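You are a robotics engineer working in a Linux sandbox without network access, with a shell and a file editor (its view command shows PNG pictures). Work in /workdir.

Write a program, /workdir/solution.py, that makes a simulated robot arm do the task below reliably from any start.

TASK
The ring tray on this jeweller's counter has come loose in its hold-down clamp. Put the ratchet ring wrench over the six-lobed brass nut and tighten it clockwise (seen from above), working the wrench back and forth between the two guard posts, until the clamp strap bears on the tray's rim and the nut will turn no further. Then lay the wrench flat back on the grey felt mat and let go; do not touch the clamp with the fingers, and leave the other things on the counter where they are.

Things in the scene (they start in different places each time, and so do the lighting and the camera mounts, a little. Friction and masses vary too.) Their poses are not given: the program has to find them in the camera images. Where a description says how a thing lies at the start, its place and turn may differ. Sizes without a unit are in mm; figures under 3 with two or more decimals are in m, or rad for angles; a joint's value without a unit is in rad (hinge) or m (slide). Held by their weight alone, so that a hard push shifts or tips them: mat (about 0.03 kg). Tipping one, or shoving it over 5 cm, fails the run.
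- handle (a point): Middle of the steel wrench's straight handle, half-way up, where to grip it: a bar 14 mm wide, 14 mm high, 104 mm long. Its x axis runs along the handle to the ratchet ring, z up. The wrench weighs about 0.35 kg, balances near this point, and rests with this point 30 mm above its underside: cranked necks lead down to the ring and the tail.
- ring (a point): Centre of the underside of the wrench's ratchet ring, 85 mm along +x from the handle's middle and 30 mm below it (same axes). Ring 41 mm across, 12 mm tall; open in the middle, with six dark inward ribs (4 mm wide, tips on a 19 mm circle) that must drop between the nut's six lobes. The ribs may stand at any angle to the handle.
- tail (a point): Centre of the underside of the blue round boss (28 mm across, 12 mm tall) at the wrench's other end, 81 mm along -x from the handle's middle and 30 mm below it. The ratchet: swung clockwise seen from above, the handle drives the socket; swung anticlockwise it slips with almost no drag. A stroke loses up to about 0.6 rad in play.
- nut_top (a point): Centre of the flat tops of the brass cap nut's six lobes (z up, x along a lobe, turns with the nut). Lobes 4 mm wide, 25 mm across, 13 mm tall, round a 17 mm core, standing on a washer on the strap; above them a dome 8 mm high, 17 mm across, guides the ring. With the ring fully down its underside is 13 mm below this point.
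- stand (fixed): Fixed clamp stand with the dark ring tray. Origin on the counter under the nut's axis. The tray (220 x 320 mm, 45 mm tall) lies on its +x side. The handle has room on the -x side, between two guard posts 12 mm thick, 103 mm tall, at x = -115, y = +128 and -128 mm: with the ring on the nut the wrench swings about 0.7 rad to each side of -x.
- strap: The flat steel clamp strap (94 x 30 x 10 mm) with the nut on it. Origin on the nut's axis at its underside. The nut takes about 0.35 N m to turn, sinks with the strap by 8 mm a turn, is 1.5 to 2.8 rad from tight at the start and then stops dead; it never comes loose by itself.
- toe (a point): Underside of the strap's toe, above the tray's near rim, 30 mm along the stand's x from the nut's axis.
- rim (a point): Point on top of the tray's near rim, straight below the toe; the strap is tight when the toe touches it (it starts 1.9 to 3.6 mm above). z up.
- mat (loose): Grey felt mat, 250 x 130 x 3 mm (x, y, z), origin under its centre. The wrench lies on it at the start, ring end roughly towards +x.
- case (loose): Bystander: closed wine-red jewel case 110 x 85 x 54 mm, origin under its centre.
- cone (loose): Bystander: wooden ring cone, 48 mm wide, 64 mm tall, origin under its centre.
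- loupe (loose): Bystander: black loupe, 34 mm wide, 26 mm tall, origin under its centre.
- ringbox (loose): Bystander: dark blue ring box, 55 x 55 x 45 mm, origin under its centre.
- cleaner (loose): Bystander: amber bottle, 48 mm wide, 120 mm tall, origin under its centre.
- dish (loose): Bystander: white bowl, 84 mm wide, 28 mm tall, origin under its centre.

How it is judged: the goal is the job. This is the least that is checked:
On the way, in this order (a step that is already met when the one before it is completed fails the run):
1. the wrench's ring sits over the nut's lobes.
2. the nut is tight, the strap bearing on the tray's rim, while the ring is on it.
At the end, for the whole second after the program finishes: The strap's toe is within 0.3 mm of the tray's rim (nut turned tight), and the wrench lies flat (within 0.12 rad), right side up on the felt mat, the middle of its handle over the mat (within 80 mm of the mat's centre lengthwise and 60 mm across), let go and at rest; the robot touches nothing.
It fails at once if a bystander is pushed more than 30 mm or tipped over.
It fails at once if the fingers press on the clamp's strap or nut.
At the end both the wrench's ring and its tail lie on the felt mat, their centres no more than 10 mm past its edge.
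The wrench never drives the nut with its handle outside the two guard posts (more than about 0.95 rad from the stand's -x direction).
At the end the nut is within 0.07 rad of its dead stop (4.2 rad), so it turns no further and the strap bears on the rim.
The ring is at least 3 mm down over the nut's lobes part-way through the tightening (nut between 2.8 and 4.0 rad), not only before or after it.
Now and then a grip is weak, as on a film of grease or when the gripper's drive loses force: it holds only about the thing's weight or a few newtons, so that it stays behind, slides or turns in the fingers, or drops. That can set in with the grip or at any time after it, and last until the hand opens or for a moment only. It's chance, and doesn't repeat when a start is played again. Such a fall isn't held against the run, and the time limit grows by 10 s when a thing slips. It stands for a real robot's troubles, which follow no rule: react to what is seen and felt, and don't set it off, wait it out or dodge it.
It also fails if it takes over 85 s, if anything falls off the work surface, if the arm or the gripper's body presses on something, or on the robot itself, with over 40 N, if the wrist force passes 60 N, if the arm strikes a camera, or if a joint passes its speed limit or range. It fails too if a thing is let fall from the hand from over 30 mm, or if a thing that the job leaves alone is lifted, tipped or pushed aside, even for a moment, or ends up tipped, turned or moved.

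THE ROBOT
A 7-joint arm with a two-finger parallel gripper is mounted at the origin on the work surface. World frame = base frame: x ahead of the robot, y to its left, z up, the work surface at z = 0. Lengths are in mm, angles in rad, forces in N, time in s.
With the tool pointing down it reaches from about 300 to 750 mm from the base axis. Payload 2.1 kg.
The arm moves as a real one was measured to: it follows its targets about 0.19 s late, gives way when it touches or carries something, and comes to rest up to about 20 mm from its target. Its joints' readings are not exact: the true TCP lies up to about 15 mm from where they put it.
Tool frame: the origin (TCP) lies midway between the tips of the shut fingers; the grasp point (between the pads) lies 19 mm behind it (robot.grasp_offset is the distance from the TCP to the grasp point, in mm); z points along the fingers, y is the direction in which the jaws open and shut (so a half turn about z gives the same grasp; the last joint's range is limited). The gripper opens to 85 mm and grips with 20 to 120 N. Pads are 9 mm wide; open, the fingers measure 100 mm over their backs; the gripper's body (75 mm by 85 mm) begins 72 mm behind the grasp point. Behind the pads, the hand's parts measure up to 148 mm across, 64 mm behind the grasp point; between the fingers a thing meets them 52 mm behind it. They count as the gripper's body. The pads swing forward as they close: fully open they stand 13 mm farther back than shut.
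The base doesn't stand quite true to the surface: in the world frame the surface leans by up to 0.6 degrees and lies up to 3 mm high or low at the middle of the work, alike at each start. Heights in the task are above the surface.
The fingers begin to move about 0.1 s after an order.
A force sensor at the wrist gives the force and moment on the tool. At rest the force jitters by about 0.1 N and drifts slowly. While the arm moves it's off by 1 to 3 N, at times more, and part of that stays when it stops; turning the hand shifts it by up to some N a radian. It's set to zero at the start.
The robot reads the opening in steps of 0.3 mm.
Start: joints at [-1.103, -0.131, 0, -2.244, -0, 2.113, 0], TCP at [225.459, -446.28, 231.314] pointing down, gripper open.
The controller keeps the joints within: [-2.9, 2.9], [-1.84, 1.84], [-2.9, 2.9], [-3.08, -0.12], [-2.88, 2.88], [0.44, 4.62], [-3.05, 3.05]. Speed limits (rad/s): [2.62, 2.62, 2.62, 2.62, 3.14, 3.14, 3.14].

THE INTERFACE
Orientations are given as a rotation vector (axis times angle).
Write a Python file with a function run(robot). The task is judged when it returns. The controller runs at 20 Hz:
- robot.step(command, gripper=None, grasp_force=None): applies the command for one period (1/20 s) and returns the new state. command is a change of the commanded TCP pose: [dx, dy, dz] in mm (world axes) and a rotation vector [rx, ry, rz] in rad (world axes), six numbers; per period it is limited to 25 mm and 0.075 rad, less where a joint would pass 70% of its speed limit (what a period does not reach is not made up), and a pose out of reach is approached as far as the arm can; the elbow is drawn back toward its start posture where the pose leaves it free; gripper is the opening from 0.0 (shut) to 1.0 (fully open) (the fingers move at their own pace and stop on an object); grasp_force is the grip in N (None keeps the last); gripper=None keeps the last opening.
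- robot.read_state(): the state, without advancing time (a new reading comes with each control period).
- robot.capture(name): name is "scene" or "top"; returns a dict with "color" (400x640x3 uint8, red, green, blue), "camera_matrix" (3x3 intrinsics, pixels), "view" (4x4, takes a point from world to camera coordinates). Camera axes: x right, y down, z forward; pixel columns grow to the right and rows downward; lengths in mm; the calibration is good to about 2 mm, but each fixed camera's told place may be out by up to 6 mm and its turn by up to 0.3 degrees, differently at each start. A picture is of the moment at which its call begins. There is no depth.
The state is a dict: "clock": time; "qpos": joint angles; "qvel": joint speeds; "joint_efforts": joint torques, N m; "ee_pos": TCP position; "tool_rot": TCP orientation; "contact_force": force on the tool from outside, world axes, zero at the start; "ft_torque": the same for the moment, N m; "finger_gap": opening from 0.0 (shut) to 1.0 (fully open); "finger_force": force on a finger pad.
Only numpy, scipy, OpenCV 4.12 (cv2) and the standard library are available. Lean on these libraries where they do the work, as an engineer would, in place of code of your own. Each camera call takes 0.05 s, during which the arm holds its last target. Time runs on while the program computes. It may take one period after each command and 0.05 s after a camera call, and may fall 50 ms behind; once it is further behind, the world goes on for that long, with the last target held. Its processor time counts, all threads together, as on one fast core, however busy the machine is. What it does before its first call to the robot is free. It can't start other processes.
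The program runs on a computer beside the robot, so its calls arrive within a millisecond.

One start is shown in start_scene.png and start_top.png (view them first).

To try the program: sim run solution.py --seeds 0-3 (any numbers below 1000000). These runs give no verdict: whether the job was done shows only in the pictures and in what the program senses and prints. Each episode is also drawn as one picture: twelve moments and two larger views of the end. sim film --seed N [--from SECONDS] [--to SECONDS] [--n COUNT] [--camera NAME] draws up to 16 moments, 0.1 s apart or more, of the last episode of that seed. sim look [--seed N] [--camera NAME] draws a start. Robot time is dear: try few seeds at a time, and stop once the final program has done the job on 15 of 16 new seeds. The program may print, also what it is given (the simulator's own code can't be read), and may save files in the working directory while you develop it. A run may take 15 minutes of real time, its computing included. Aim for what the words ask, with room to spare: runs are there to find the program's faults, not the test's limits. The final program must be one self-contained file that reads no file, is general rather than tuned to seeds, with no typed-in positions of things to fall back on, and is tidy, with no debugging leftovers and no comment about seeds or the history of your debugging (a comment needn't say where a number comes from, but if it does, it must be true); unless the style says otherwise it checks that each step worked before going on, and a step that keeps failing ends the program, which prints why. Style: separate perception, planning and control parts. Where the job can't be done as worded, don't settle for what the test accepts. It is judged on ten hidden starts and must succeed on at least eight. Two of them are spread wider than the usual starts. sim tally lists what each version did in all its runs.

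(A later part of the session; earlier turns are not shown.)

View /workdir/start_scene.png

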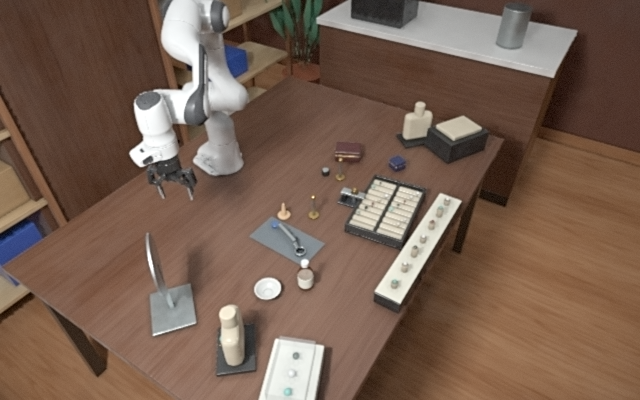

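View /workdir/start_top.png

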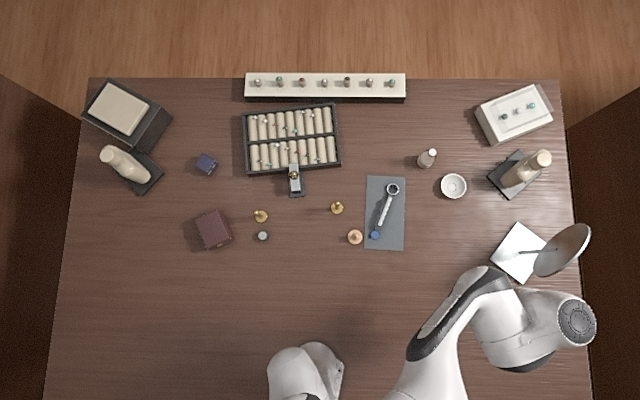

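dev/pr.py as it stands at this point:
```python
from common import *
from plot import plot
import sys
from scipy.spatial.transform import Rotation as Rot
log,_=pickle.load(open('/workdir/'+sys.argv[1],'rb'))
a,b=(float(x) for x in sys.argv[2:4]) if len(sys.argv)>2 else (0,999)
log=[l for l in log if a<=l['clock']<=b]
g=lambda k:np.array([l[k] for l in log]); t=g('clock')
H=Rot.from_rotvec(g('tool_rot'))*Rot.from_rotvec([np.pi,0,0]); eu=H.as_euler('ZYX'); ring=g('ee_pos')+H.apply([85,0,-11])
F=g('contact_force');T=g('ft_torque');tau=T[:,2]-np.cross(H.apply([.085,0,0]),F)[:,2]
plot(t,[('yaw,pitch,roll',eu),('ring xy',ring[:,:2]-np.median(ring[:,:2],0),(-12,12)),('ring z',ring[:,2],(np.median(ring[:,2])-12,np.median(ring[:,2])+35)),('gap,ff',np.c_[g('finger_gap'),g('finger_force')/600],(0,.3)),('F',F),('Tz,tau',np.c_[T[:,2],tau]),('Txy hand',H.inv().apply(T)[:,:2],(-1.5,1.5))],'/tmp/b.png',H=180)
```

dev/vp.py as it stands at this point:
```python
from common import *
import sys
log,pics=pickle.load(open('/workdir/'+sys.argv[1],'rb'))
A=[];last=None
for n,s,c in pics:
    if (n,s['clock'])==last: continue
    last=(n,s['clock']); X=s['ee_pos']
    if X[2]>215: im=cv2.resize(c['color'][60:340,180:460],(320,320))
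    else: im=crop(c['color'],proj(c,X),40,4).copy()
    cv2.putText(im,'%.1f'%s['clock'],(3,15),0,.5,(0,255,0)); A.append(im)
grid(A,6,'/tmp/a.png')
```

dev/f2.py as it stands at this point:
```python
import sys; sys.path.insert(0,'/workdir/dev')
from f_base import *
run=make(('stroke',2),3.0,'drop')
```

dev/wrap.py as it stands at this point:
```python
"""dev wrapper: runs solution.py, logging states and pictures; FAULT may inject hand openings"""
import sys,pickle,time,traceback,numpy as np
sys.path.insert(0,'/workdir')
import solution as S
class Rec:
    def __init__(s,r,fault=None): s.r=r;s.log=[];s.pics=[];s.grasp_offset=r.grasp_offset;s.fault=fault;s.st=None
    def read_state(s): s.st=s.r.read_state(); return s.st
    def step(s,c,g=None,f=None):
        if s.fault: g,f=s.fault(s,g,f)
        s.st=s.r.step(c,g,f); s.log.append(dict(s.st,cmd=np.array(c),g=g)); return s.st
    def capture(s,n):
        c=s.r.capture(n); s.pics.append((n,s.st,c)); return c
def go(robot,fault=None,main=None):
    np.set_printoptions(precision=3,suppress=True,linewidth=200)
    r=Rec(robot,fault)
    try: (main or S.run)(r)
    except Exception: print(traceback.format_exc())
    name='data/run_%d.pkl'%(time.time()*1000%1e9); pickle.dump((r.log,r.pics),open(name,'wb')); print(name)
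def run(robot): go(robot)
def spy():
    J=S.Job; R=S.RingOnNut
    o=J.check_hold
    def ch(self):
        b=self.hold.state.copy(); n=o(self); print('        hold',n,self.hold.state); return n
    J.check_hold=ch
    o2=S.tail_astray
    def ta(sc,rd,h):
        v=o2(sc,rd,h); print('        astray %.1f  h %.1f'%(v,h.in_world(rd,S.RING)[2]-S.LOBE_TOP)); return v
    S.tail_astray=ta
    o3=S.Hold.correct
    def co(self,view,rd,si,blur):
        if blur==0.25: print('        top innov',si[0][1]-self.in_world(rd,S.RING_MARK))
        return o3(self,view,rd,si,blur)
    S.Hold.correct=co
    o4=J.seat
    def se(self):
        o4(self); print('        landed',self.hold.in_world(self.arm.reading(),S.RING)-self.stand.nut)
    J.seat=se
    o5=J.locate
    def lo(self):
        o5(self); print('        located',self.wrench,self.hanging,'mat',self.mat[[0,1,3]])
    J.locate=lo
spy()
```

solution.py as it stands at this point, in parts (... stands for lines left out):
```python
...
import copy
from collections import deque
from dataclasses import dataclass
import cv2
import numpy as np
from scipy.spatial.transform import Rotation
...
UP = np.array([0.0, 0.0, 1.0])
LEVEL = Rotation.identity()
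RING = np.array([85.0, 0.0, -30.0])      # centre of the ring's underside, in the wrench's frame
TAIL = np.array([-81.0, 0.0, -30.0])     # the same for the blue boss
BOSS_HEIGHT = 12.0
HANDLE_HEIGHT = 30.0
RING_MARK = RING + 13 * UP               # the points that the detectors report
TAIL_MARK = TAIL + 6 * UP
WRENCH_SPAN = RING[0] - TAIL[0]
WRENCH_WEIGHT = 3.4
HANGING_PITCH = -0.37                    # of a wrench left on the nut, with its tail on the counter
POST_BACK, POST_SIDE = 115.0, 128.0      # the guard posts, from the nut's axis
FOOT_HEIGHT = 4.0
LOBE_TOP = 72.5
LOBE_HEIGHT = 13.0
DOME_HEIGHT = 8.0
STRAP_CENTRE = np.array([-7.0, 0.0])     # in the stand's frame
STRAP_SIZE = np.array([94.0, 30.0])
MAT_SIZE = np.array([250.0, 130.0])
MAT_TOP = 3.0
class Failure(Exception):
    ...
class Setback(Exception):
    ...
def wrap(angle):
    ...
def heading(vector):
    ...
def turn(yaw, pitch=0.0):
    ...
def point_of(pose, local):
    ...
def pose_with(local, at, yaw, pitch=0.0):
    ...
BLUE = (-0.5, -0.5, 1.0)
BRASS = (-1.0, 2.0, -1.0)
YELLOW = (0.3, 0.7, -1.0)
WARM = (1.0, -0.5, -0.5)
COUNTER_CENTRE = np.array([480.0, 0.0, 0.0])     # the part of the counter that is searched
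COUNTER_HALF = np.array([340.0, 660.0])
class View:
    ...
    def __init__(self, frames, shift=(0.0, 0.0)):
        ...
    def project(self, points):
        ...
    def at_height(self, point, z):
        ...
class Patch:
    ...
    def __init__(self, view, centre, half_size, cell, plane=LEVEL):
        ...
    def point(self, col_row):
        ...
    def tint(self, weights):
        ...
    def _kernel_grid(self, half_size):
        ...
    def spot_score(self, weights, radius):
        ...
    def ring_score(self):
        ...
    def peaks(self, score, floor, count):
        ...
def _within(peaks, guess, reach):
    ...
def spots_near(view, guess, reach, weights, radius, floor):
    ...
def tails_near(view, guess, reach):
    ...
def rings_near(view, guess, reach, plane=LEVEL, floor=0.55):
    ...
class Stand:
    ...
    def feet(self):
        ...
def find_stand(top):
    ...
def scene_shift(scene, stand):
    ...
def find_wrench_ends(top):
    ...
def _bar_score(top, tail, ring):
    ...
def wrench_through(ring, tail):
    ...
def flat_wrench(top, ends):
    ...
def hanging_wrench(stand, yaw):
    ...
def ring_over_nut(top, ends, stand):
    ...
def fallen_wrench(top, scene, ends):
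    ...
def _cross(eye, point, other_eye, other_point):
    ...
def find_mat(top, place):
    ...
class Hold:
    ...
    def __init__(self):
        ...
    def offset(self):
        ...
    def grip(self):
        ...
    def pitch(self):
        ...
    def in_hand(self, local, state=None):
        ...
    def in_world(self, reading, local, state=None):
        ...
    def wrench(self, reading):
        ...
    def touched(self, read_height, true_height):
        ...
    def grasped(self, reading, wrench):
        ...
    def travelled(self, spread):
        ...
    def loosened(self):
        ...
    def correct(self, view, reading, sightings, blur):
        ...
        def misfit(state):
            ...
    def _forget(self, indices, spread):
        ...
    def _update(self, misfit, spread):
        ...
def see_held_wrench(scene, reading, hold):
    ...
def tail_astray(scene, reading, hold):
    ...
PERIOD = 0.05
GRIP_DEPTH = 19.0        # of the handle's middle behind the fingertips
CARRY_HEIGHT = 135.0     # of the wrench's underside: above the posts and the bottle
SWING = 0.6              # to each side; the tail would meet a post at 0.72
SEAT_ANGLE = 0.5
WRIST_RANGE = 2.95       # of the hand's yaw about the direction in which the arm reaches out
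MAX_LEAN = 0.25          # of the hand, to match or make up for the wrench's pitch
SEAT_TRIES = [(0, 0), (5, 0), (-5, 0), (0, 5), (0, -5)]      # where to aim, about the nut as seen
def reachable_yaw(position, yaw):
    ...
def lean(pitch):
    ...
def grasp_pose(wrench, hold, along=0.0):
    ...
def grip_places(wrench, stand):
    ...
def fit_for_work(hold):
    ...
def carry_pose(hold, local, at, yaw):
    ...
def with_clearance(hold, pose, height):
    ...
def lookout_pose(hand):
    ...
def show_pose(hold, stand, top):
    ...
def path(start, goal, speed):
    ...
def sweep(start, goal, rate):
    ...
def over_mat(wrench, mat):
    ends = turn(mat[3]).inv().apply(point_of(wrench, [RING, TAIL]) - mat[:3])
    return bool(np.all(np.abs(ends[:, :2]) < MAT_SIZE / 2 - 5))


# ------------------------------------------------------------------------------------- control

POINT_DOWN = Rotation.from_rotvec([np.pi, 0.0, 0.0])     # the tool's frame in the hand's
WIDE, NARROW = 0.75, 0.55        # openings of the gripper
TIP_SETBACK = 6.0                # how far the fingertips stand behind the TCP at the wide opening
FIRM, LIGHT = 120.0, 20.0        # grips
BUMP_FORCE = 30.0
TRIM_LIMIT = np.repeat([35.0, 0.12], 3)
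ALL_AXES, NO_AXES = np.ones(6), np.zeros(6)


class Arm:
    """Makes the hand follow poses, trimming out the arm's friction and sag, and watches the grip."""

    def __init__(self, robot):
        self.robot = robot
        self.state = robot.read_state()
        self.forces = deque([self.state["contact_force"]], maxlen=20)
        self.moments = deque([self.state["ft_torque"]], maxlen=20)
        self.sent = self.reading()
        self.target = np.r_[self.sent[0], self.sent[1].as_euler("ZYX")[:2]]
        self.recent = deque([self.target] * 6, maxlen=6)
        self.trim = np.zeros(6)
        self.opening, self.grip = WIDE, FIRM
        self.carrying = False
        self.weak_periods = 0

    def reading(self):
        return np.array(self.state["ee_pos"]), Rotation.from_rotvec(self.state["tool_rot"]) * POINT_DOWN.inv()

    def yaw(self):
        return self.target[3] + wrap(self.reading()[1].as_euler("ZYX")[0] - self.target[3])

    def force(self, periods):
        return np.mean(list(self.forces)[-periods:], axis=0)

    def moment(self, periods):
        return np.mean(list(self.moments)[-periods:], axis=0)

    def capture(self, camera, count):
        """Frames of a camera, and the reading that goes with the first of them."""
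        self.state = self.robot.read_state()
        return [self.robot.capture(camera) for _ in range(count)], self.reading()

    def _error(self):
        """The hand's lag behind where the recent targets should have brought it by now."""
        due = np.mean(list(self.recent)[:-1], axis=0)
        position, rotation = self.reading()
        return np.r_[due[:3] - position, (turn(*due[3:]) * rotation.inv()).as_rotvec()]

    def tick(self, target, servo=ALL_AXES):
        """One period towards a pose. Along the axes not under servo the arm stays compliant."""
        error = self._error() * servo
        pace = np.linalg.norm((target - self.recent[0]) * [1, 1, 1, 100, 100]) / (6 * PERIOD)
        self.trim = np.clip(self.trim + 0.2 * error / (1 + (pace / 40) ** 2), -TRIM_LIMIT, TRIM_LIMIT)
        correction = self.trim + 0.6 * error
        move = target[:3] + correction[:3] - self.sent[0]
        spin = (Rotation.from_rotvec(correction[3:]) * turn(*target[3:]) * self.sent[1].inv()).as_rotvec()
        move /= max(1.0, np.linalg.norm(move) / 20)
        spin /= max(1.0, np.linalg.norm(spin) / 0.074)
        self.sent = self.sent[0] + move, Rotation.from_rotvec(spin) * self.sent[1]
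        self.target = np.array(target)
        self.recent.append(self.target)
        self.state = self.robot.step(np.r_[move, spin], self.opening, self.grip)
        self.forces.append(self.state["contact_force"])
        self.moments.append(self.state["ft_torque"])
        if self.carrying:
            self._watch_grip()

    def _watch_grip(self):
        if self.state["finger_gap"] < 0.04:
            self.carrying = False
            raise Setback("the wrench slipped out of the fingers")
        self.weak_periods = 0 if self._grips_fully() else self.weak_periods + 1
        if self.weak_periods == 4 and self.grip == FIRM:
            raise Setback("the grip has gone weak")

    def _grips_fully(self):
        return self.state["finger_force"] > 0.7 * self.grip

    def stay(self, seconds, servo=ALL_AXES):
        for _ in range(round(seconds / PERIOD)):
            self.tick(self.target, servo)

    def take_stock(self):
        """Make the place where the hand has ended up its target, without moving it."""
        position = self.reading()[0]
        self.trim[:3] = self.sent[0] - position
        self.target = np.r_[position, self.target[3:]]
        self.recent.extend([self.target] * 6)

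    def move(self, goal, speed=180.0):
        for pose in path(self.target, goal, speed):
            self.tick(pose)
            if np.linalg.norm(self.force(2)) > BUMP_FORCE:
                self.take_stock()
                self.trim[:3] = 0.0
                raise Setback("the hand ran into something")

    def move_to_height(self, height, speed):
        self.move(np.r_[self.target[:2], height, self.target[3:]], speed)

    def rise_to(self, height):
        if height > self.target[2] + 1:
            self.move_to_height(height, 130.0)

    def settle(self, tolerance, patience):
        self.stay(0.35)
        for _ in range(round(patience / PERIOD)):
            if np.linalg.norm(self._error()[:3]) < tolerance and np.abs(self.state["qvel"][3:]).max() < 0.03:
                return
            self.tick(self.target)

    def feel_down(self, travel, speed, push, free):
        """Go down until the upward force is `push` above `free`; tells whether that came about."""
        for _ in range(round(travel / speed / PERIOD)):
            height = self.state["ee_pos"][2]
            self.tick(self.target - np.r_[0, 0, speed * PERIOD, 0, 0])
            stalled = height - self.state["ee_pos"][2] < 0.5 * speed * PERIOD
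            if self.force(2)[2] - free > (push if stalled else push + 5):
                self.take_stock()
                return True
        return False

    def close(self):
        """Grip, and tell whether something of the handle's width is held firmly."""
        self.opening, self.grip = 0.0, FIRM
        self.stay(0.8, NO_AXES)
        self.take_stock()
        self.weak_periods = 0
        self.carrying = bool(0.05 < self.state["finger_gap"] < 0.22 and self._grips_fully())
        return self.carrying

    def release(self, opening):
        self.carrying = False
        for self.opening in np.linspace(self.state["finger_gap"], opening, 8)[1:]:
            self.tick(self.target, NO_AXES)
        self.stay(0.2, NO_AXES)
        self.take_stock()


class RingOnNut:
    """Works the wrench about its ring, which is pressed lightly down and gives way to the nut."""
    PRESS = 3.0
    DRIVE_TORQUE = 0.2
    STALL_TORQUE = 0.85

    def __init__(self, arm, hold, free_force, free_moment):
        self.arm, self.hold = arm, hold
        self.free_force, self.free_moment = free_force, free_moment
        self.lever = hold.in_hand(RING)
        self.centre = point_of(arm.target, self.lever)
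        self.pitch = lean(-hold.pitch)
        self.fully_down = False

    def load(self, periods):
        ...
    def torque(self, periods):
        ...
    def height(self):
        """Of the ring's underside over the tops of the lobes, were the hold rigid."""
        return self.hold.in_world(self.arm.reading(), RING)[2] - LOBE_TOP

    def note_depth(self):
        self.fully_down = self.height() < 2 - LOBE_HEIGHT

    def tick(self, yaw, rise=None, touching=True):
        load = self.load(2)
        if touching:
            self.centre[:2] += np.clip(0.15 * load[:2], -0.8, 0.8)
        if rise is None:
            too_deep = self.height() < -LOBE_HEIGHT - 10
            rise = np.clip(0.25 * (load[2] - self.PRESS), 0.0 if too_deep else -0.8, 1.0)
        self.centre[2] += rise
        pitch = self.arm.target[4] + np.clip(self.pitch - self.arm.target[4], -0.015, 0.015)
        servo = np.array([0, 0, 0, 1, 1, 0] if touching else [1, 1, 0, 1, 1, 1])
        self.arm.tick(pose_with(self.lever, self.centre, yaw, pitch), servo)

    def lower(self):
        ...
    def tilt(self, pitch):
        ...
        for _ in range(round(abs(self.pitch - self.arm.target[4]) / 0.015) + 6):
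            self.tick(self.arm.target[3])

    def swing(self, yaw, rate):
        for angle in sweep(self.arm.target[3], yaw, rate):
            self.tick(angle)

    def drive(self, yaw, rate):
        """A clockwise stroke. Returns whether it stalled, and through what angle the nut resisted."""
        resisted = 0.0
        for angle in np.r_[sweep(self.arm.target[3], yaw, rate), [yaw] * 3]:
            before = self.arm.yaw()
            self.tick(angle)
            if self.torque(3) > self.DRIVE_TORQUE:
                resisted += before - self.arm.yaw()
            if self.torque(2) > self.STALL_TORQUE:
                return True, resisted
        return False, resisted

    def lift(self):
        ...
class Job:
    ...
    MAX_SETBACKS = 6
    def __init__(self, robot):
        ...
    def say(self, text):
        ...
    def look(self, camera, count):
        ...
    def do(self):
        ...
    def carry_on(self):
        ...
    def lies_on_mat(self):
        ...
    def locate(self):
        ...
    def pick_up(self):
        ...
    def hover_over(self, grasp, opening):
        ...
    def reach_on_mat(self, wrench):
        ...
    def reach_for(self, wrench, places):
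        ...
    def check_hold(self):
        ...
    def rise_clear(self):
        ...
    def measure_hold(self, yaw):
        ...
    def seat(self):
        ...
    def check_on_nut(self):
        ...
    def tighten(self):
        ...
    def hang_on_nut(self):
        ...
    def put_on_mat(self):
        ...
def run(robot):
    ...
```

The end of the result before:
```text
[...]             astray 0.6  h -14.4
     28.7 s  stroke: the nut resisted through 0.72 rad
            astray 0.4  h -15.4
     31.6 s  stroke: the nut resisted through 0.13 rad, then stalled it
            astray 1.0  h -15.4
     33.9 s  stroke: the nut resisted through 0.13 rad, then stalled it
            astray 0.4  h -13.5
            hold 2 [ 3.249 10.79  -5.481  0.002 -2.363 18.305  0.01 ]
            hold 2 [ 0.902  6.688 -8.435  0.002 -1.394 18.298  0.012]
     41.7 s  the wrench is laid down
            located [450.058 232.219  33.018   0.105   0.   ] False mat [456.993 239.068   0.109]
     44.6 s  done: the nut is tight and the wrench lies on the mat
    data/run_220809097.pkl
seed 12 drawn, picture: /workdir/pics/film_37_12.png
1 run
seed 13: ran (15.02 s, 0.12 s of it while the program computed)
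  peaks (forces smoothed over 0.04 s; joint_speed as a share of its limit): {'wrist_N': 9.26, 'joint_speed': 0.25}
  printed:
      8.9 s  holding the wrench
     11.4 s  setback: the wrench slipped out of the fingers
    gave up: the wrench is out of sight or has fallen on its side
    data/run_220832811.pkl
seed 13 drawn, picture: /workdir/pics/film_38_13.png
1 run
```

```bash
cd /workdir; sim film --seed 11 --from 27.5 --to 38 --n 12 --camera scene; cd dev;  python3 pr.py data/run_220580173.pkl 14 46; python3 vp.py data/run_220832811.pkl
```

View /tmp/b.png

View /workdir/pics/film_38_13.png

```text
picture: /workdir/pics/part_0_11.png
```

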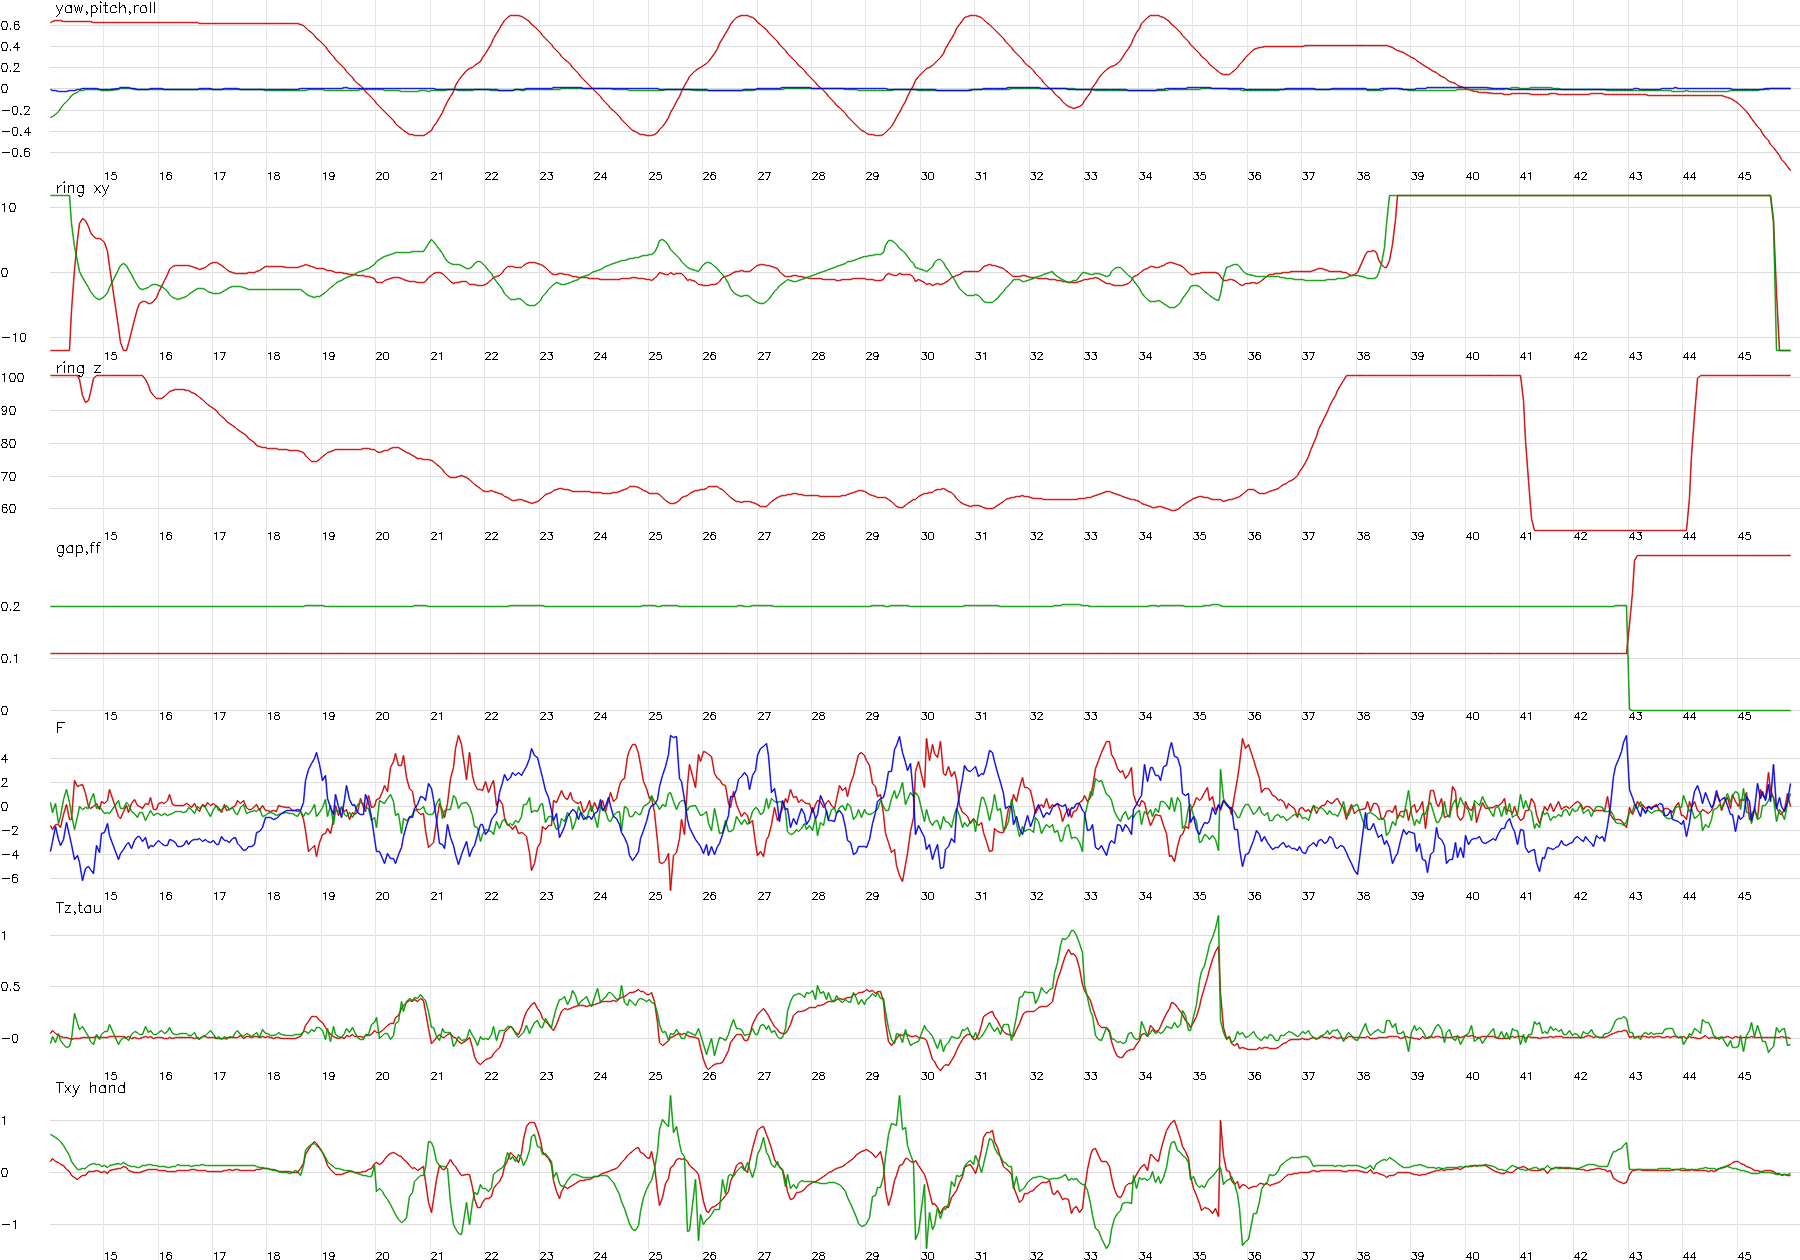

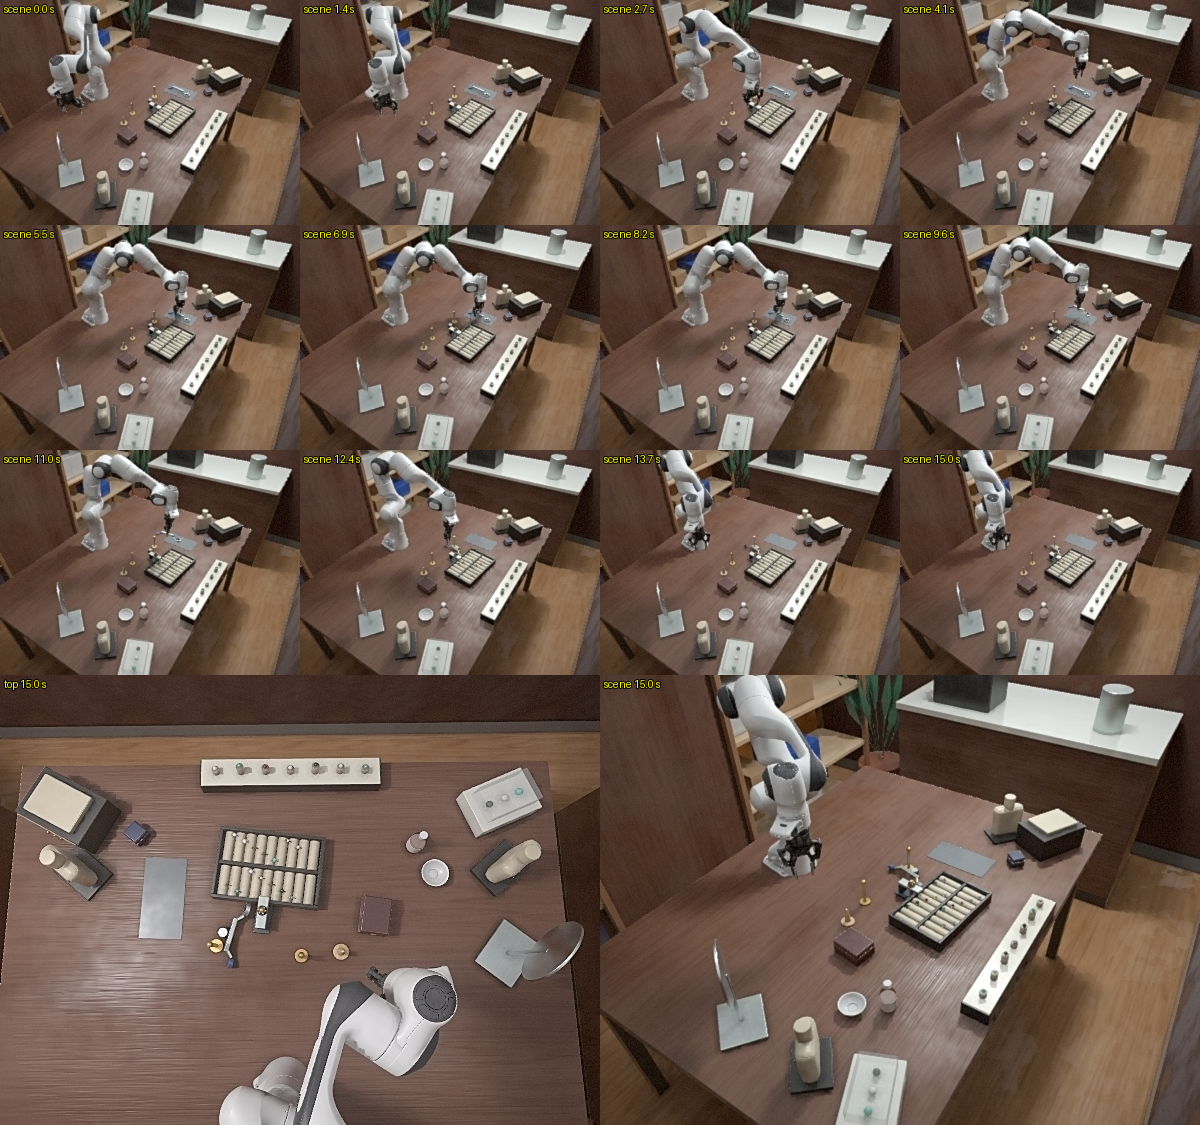

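```bash
cd /workdir; python3 - <<'E'
s=open('dev/wrap.py').read()
s=s.replace("g=g)); return s.st","""g=g))
        if s.st['clock']>83.5 and not getattr(s,'d',0): s.d=1; name='data/run_%d.pkl'%(time.time()*1000%1e9); pickle.dump((s.log,s.pics),open(name,'wb')); print(name)
        return s.st""")
open('dev/wrap.py','w').write(s)
E
sim run dev/f2.py --seeds 11 | grep -v astray
```

```text
seed 11: ran (51.78 s, 0.28 s of it while the program computed)
  peaks (forces smoothed over 0.04 s; joint_speed as a share of its limit): {'wrist_N': 12.97, 'joint_speed': 0.45}
  printed:
      6.5 s  holding the wrench
            hold 2 [ 0.73   1.512 -7.239  0.001 -0.446 18.219  0.009]
            top innov [-1.82   2.241 -0.256]
            hold 2 [-1.57   3.268 -8.158  0.005  0.327 18.052  0.014]
     17.6 s  the ring is over the nut
            landed [  0.426  -0.095 -15.461]
     20.0 s  stroke: the nut resisted through 0.76 rad
     24.2 s  stroke: the nut resisted through 0.75 rad
     27.5 s  setback: the grip has gone weak
     31.8 s  holding the wrench
     36.5 s  stroke: the nut resisted through 0.63 rad, then stalled it
     39.5 s  stroke: the nut resisted through 0.28 rad, then stalled it
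            hold 2 [-4.108 -0.284 -8.192  0.017 -1.248 19.786 -0.152]
            hold 2 [ 2.428  0.591 -6.409  0.024 -1.492 19.981 -0.157]
     47.0 s  the wrench is laid down
            located [ 536.014 -314.748   32.986    0.261   -0.   ] False mat [ 539.235 -319.384    0.149]
     50.2 s  done: the nut is tight and the wrench lies on the mat
    data/run_220988825.pkl
seed 11 drawn, picture: /workdir/pics/film_39_11.png
1 run
```

```bash
cd /workdir/dev;  python3 pr.py data/run_220988825.pkl 24 48; python3 vp.py data/run_220988825.pkl
```

View /tmp/b.png

View /tmp/a.png

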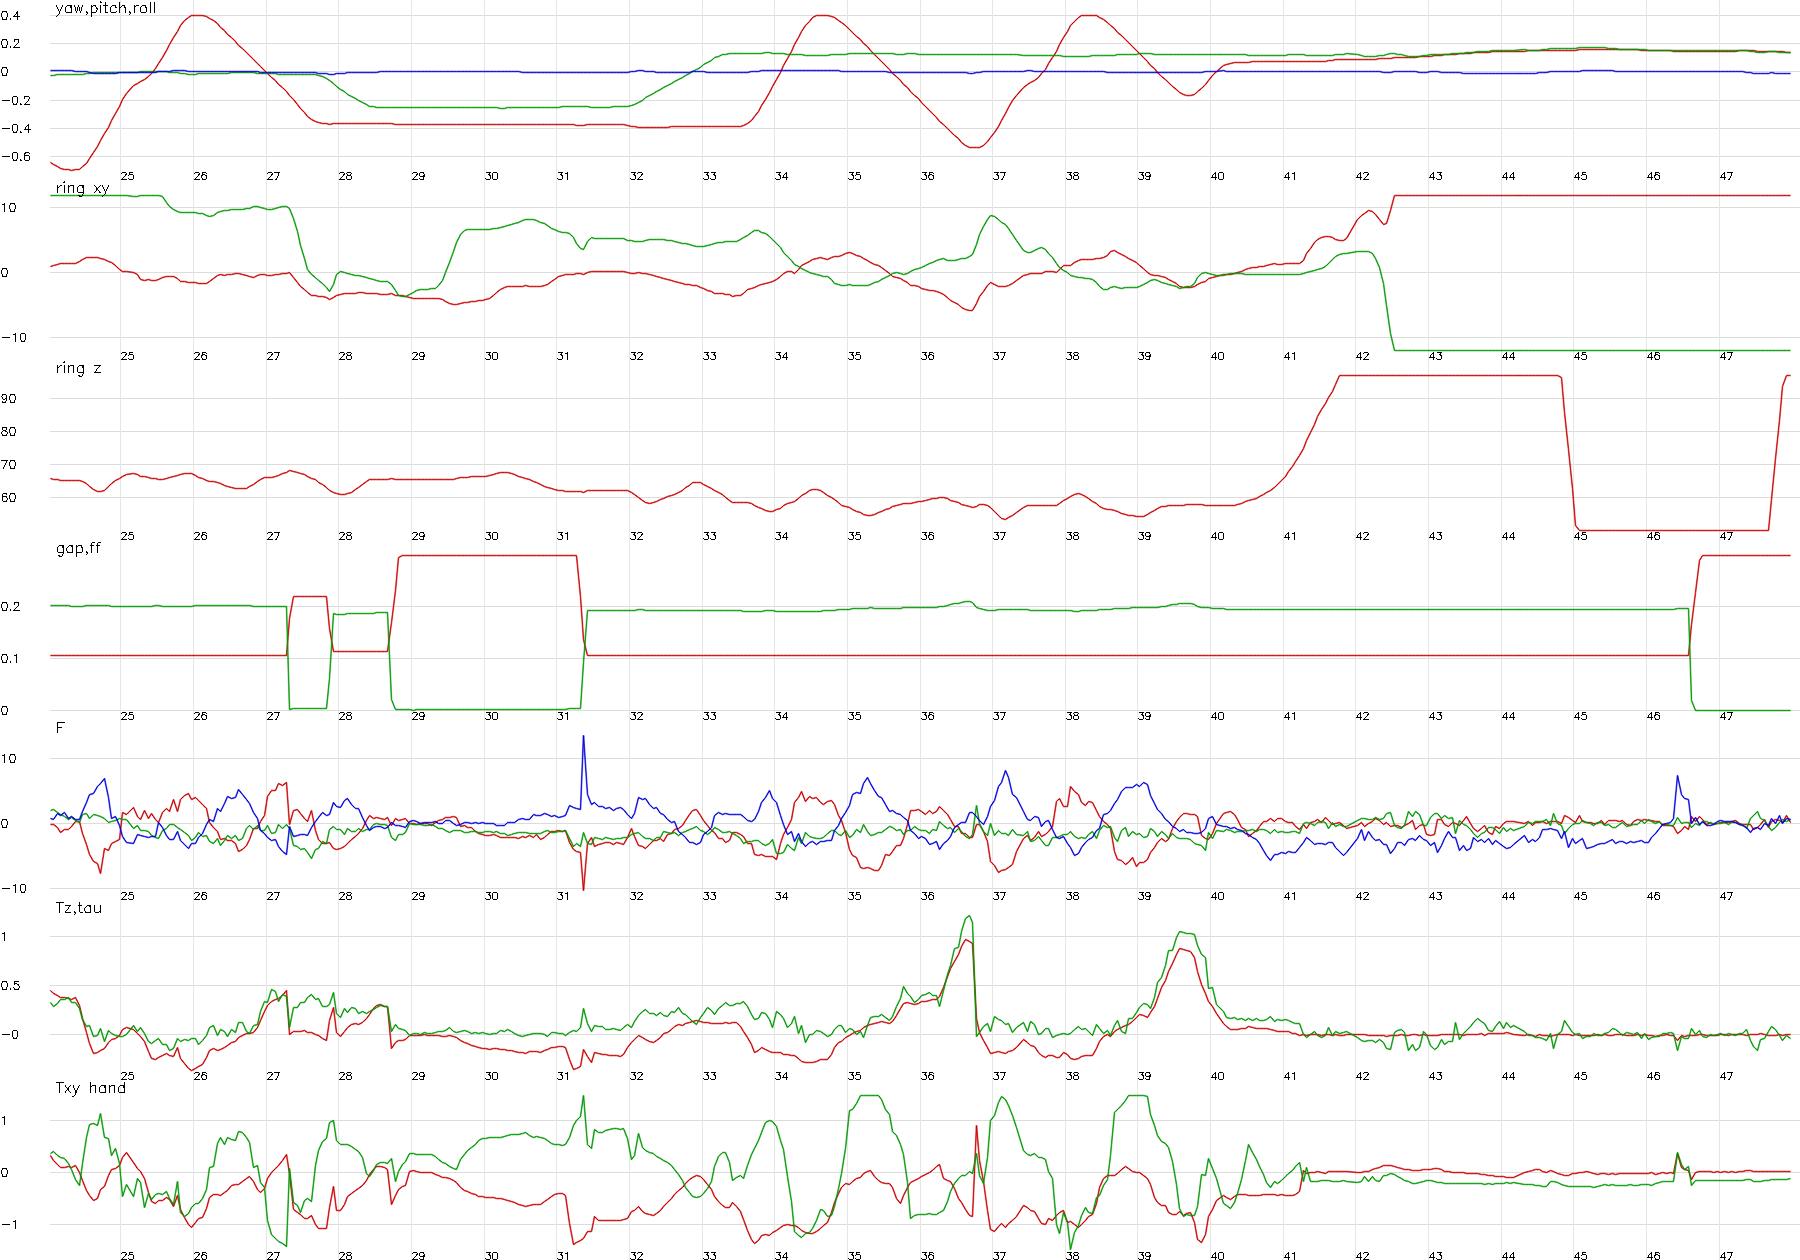

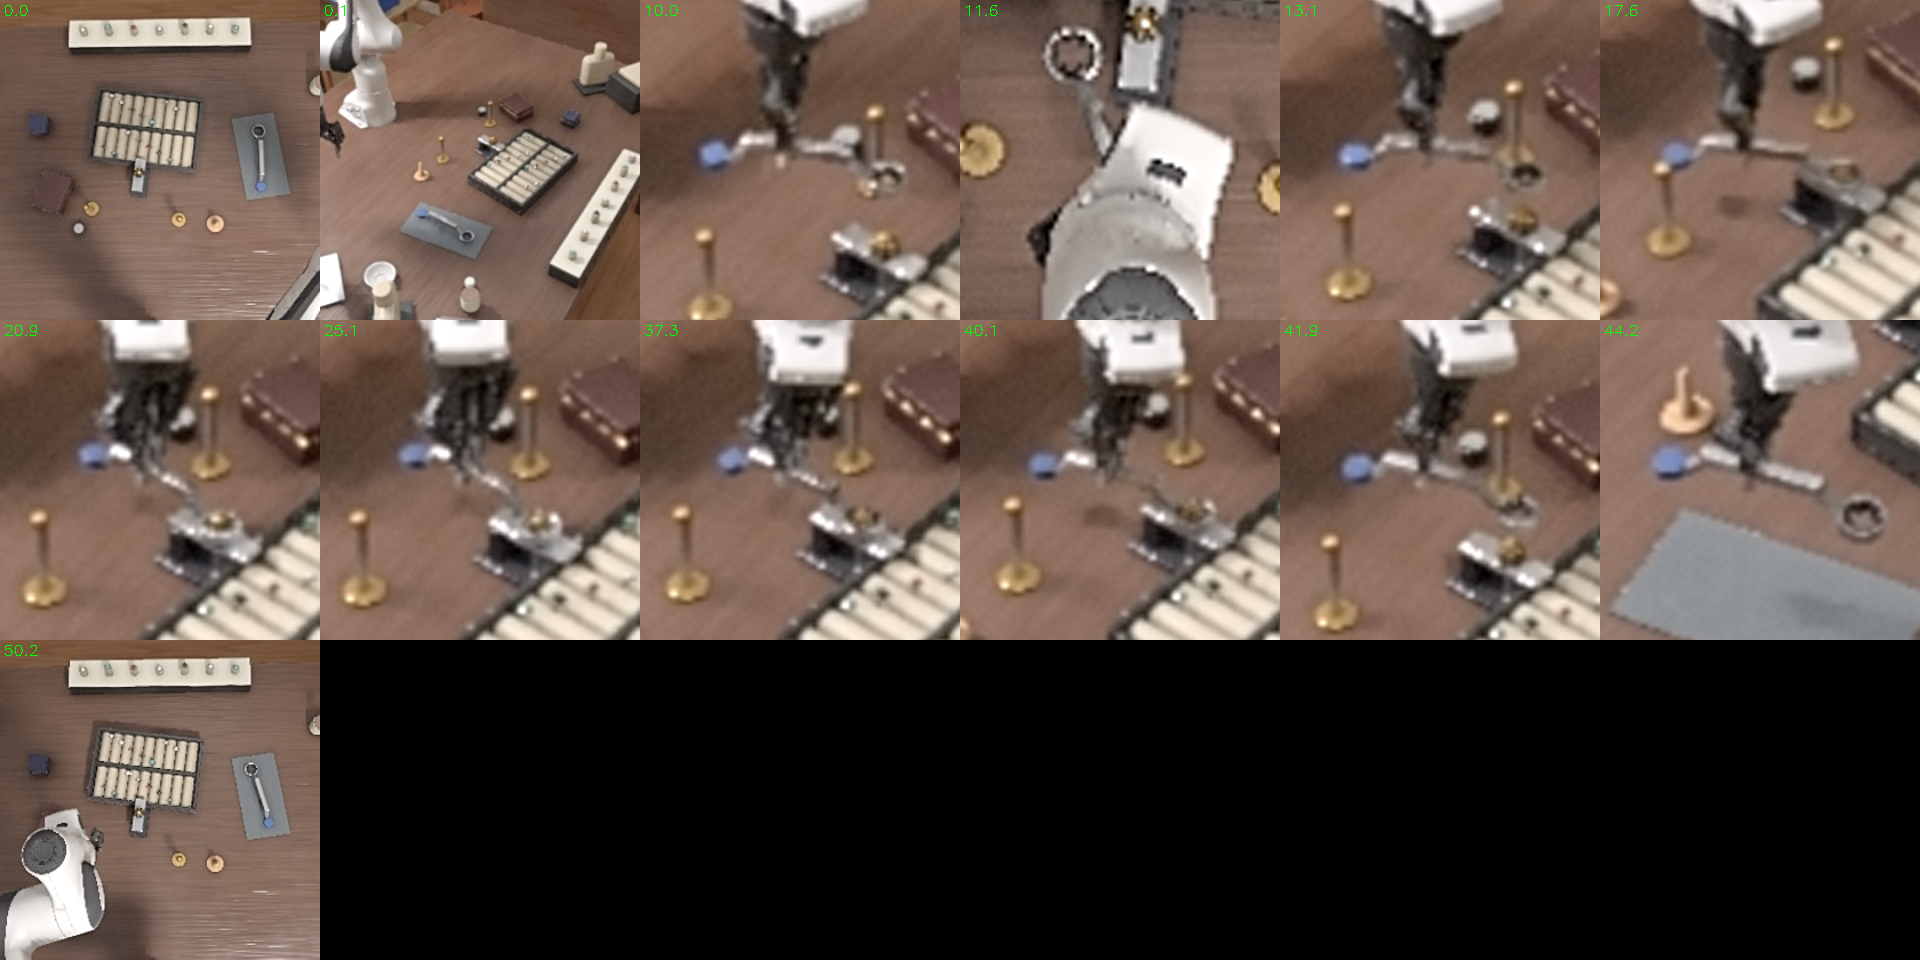

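```bash
cd /workdir; python3 - <<'E'
s=open('solution.py').read()
def rep(a,b,new):
    global s
    i=s.index(a); j=s.index(b,i) if b else len(s); s=s[:i]+new+s[j:]
def sub(a,b):
    global s
    assert s.count(a)==1,(a,s.count(a)); s=s.replace(a,b)
sub('''FIRM, LIGHT = 120.0, 20.0        # grips
''','''GRIP_FORCE = 120.0
''')
sub("self.opening, self.grip = WIDE, FIRM","self.opening = WIDE")
sub("self.opening, self.grip)","self.opening, GRIP_FORCE)")
sub("self.weak_periods == 4 and self.grip == FIRM","self.weak_periods == 4")
sub("0.7 * self.grip","0.7 * GRIP_FORCE")
sub("self.opening, self.grip = 0.0, FIRM","self.opening = 0.0")
sub('''    STALL_TORQUE = 0.85
''','''    STALL_TORQUE = 0.85
    GIVE = 0.6           # mm by which the ring yields in the pads for each newton on it
''')
sub('''    def __init__(self, arm, hold, free_force, free_moment):
        self.arm, self.hold = arm, hold
        self.free_force, self.free_moment = free_force, free_moment
''','''    def __init__(self, arm, hold, free_load):
        self.arm, self.hold = arm, hold
        self.free_force, self.free_moment = free_load
''')
sub('''        """Of the ring's underside over the tops of the lobes, were the hold rigid."""
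        return self.hold.in_world(self.arm.reading(), RING)[2] - LOBE_TOP

    def note_depth(self):
        self.fully_down = self.height() < 2 - LOBE_HEIGHT
''','''        """Of the ring's underside over the tops of the lobes."""
        return self.hold.in_world(self.arm.reading(), RING)[2] + self.GIVE * self.load(3)[2] - LOBE_TOP

    def is_down(self):
        return self.height() < 4.5 - LOBE_HEIGHT
''')
sub("too_deep = self.height() < -LOBE_HEIGHT - 10","too_deep = self.height() < -LOBE_HEIGHT - 9")
sub('''    def drive(self, yaw, rate):''','''    def engage(self, yaw):
        """Turn slowly clockwise on the lobes until the ribs catch, then work the ring down."""
        for angle in sweep(self.arm.target[3], yaw, 0.35):
            if self.height() < -5 or self.torque(3) > self.DRIVE_TORQUE:
                return self._rock_down()
            self.tick(angle)
        return False

    def _rock_down(self):
        centre = self.arm.yaw() + 0.03
        self.swing(centre, 1.0)
        for i in range(round(2 / PERIOD)):
            if self.is_down():
                return True
            self.tick(centre + 0.07 * np.sin(i / 2))
        return False

    def drive(self, yaw, rate):''')
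open('solution.py','w').write(s)
E
cat > dev/e_eng.py <<'E'
import sys; sys.path.insert(0,'/workdir/dev')
import wrap; from wrap import *
def main(r):
    j=S.Job(r); j.pick_up(); a=j.arm; yaw=j.stand.yaw+.5; j.measure_hold(yaw); rng=np.random.default_rng(1)
    a.move(S.carry_pose(j.hold,S.RING,j.stand.nut+26*S.UP,yaw)); a.settle(4,.4); j.check_hold()
    while a.state['clock']<72:
        a.move(S.carry_pose(j.hold,S.RING,j.stand.nut+14*S.UP,yaw)); a.settle(1.5,.5)
        R=S.RingOnNut(a,j.hold,(a.force(6),a.moment(6))); R.lower(); t=a.state['clock']; h=R.height()
        for k in range(3):
            ok=R.engage(j.stand.yaw-.6); print('%.1f h0 %.1f pass %d'%(t,h,k),ok,'h %.1f at %.2f after %.1f'%(R.height(),a.yaw()-j.stand.yaw,a.state['clock']-t))
            if ok or a.state['clock']>76: break
            R.swing(j.stand.yaw+.6,.8)
        if ok: R.swing(np.clip(a.yaw()+rng.choice([-.4,-.25,.25,.4]),j.stand.yaw-.6,j.stand.yaw+.6),.8)
        R.lift()
def run(robot): go(robot,None,main)
E
sed -i 's/S.LOBE_TOP)); return v/S.LOBE_TOP)); return v/' dev/wrap.py
sed -i 's/        free_force, free_moment = arm.force(4).*//' solution.py
sim run dev/e_eng.py --seeds 11-12
```

```text
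seed 11: ran (78.03 s, 0.12 s of it while the program computed)
  peaks (forces smoothed over 0.04 s; joint_speed as a share of its limit): {'wrist_N': 10.21, 'joint_speed': 0.5}
  printed:
      6.5 s  holding the wrench
            hold 2 [ 0.855 -0.951 -7.574 -0.003 -1.339 18.116  0.037]
            top innov [-2.073  6.242  0.08 ]
            hold 2 [-2.901  3.904 -9.677  0.006  0.557 16.535  0.055]
    16.2 h0 0.6 pass 0 True h -8.9 at 0.39 after 1.2
    23.7 h0 -12.0 pass 0 True h -12.0 at 0.51 after 0.2
    30.0 h0 -11.7 pass 0 True h -11.8 at 0.50 after 0.2
    35.2 h0 0.2 pass 0 True h -9.6 at 0.40 after 0.8
    41.9 h0 -12.1 pass 0 True h -12.2 at 0.50 after 0.2
    48.6 h0 -12.0 pass 0 True h -12.0 at 0.51 after 0.2
    54.1 h0 1.0 pass 0 True h -9.0 at 0.37 after 1.3
    60.5 h0 0.6 pass 0 True h -9.1 at 0.35 after 1.2
    67.9 h0 -11.9 pass 0 True h -12.0 at 0.51 after 0.2
    73.3 h0 1.1 pass 0 True h -9.4 at 0.36 after 1.3
    data/run_221152554.pkl
seed 12: ran (73.38 s, 0.13 s of it while the program computed)
  peaks (forces smoothed over 0.04 s; joint_speed as a share of its limit): {'wrist_N': 9.69, 'joint_speed': 0.51}
  printed:
      8.1 s  holding the wrench
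            hold 2 [-0.708  6.522 -8.534 -0.004  2.66  17.889  0.028]
            top innov [0.203 2.679 0.356]
            hold 2 [-1.185  8.044 -8.399  0.001  3.215 16.86   0.039]
    17.6 h0 1.5 pass 0 True h -8.7 at -0.22 after 3.5
    26.4 h0 1.5 pass 0 True h -8.6 at -0.34 after 3.8
    35.6 h0 1.4 pass 0 True h -8.6 at -0.39 after 4.2
    45.3 h0 1.4 pass 0 True h -8.9 at -0.39 after 4.3
    54.9 h0 1.4 pass 0 True h -8.7 at -0.39 after 4.4
    64.9 h0 1.3 pass 0 False h 0.7 at -0.54 after 3.3
    64.9 h0 1.3 pass 1 True h -11.8 at 0.57 after 5.3
    data/run_221146354.pkl
seed 11 drawn, picture: /workdir/pics/film_41_11.png
seed 12 drawn, picture: /workdir/pics/film_41_12.png
2 run
```

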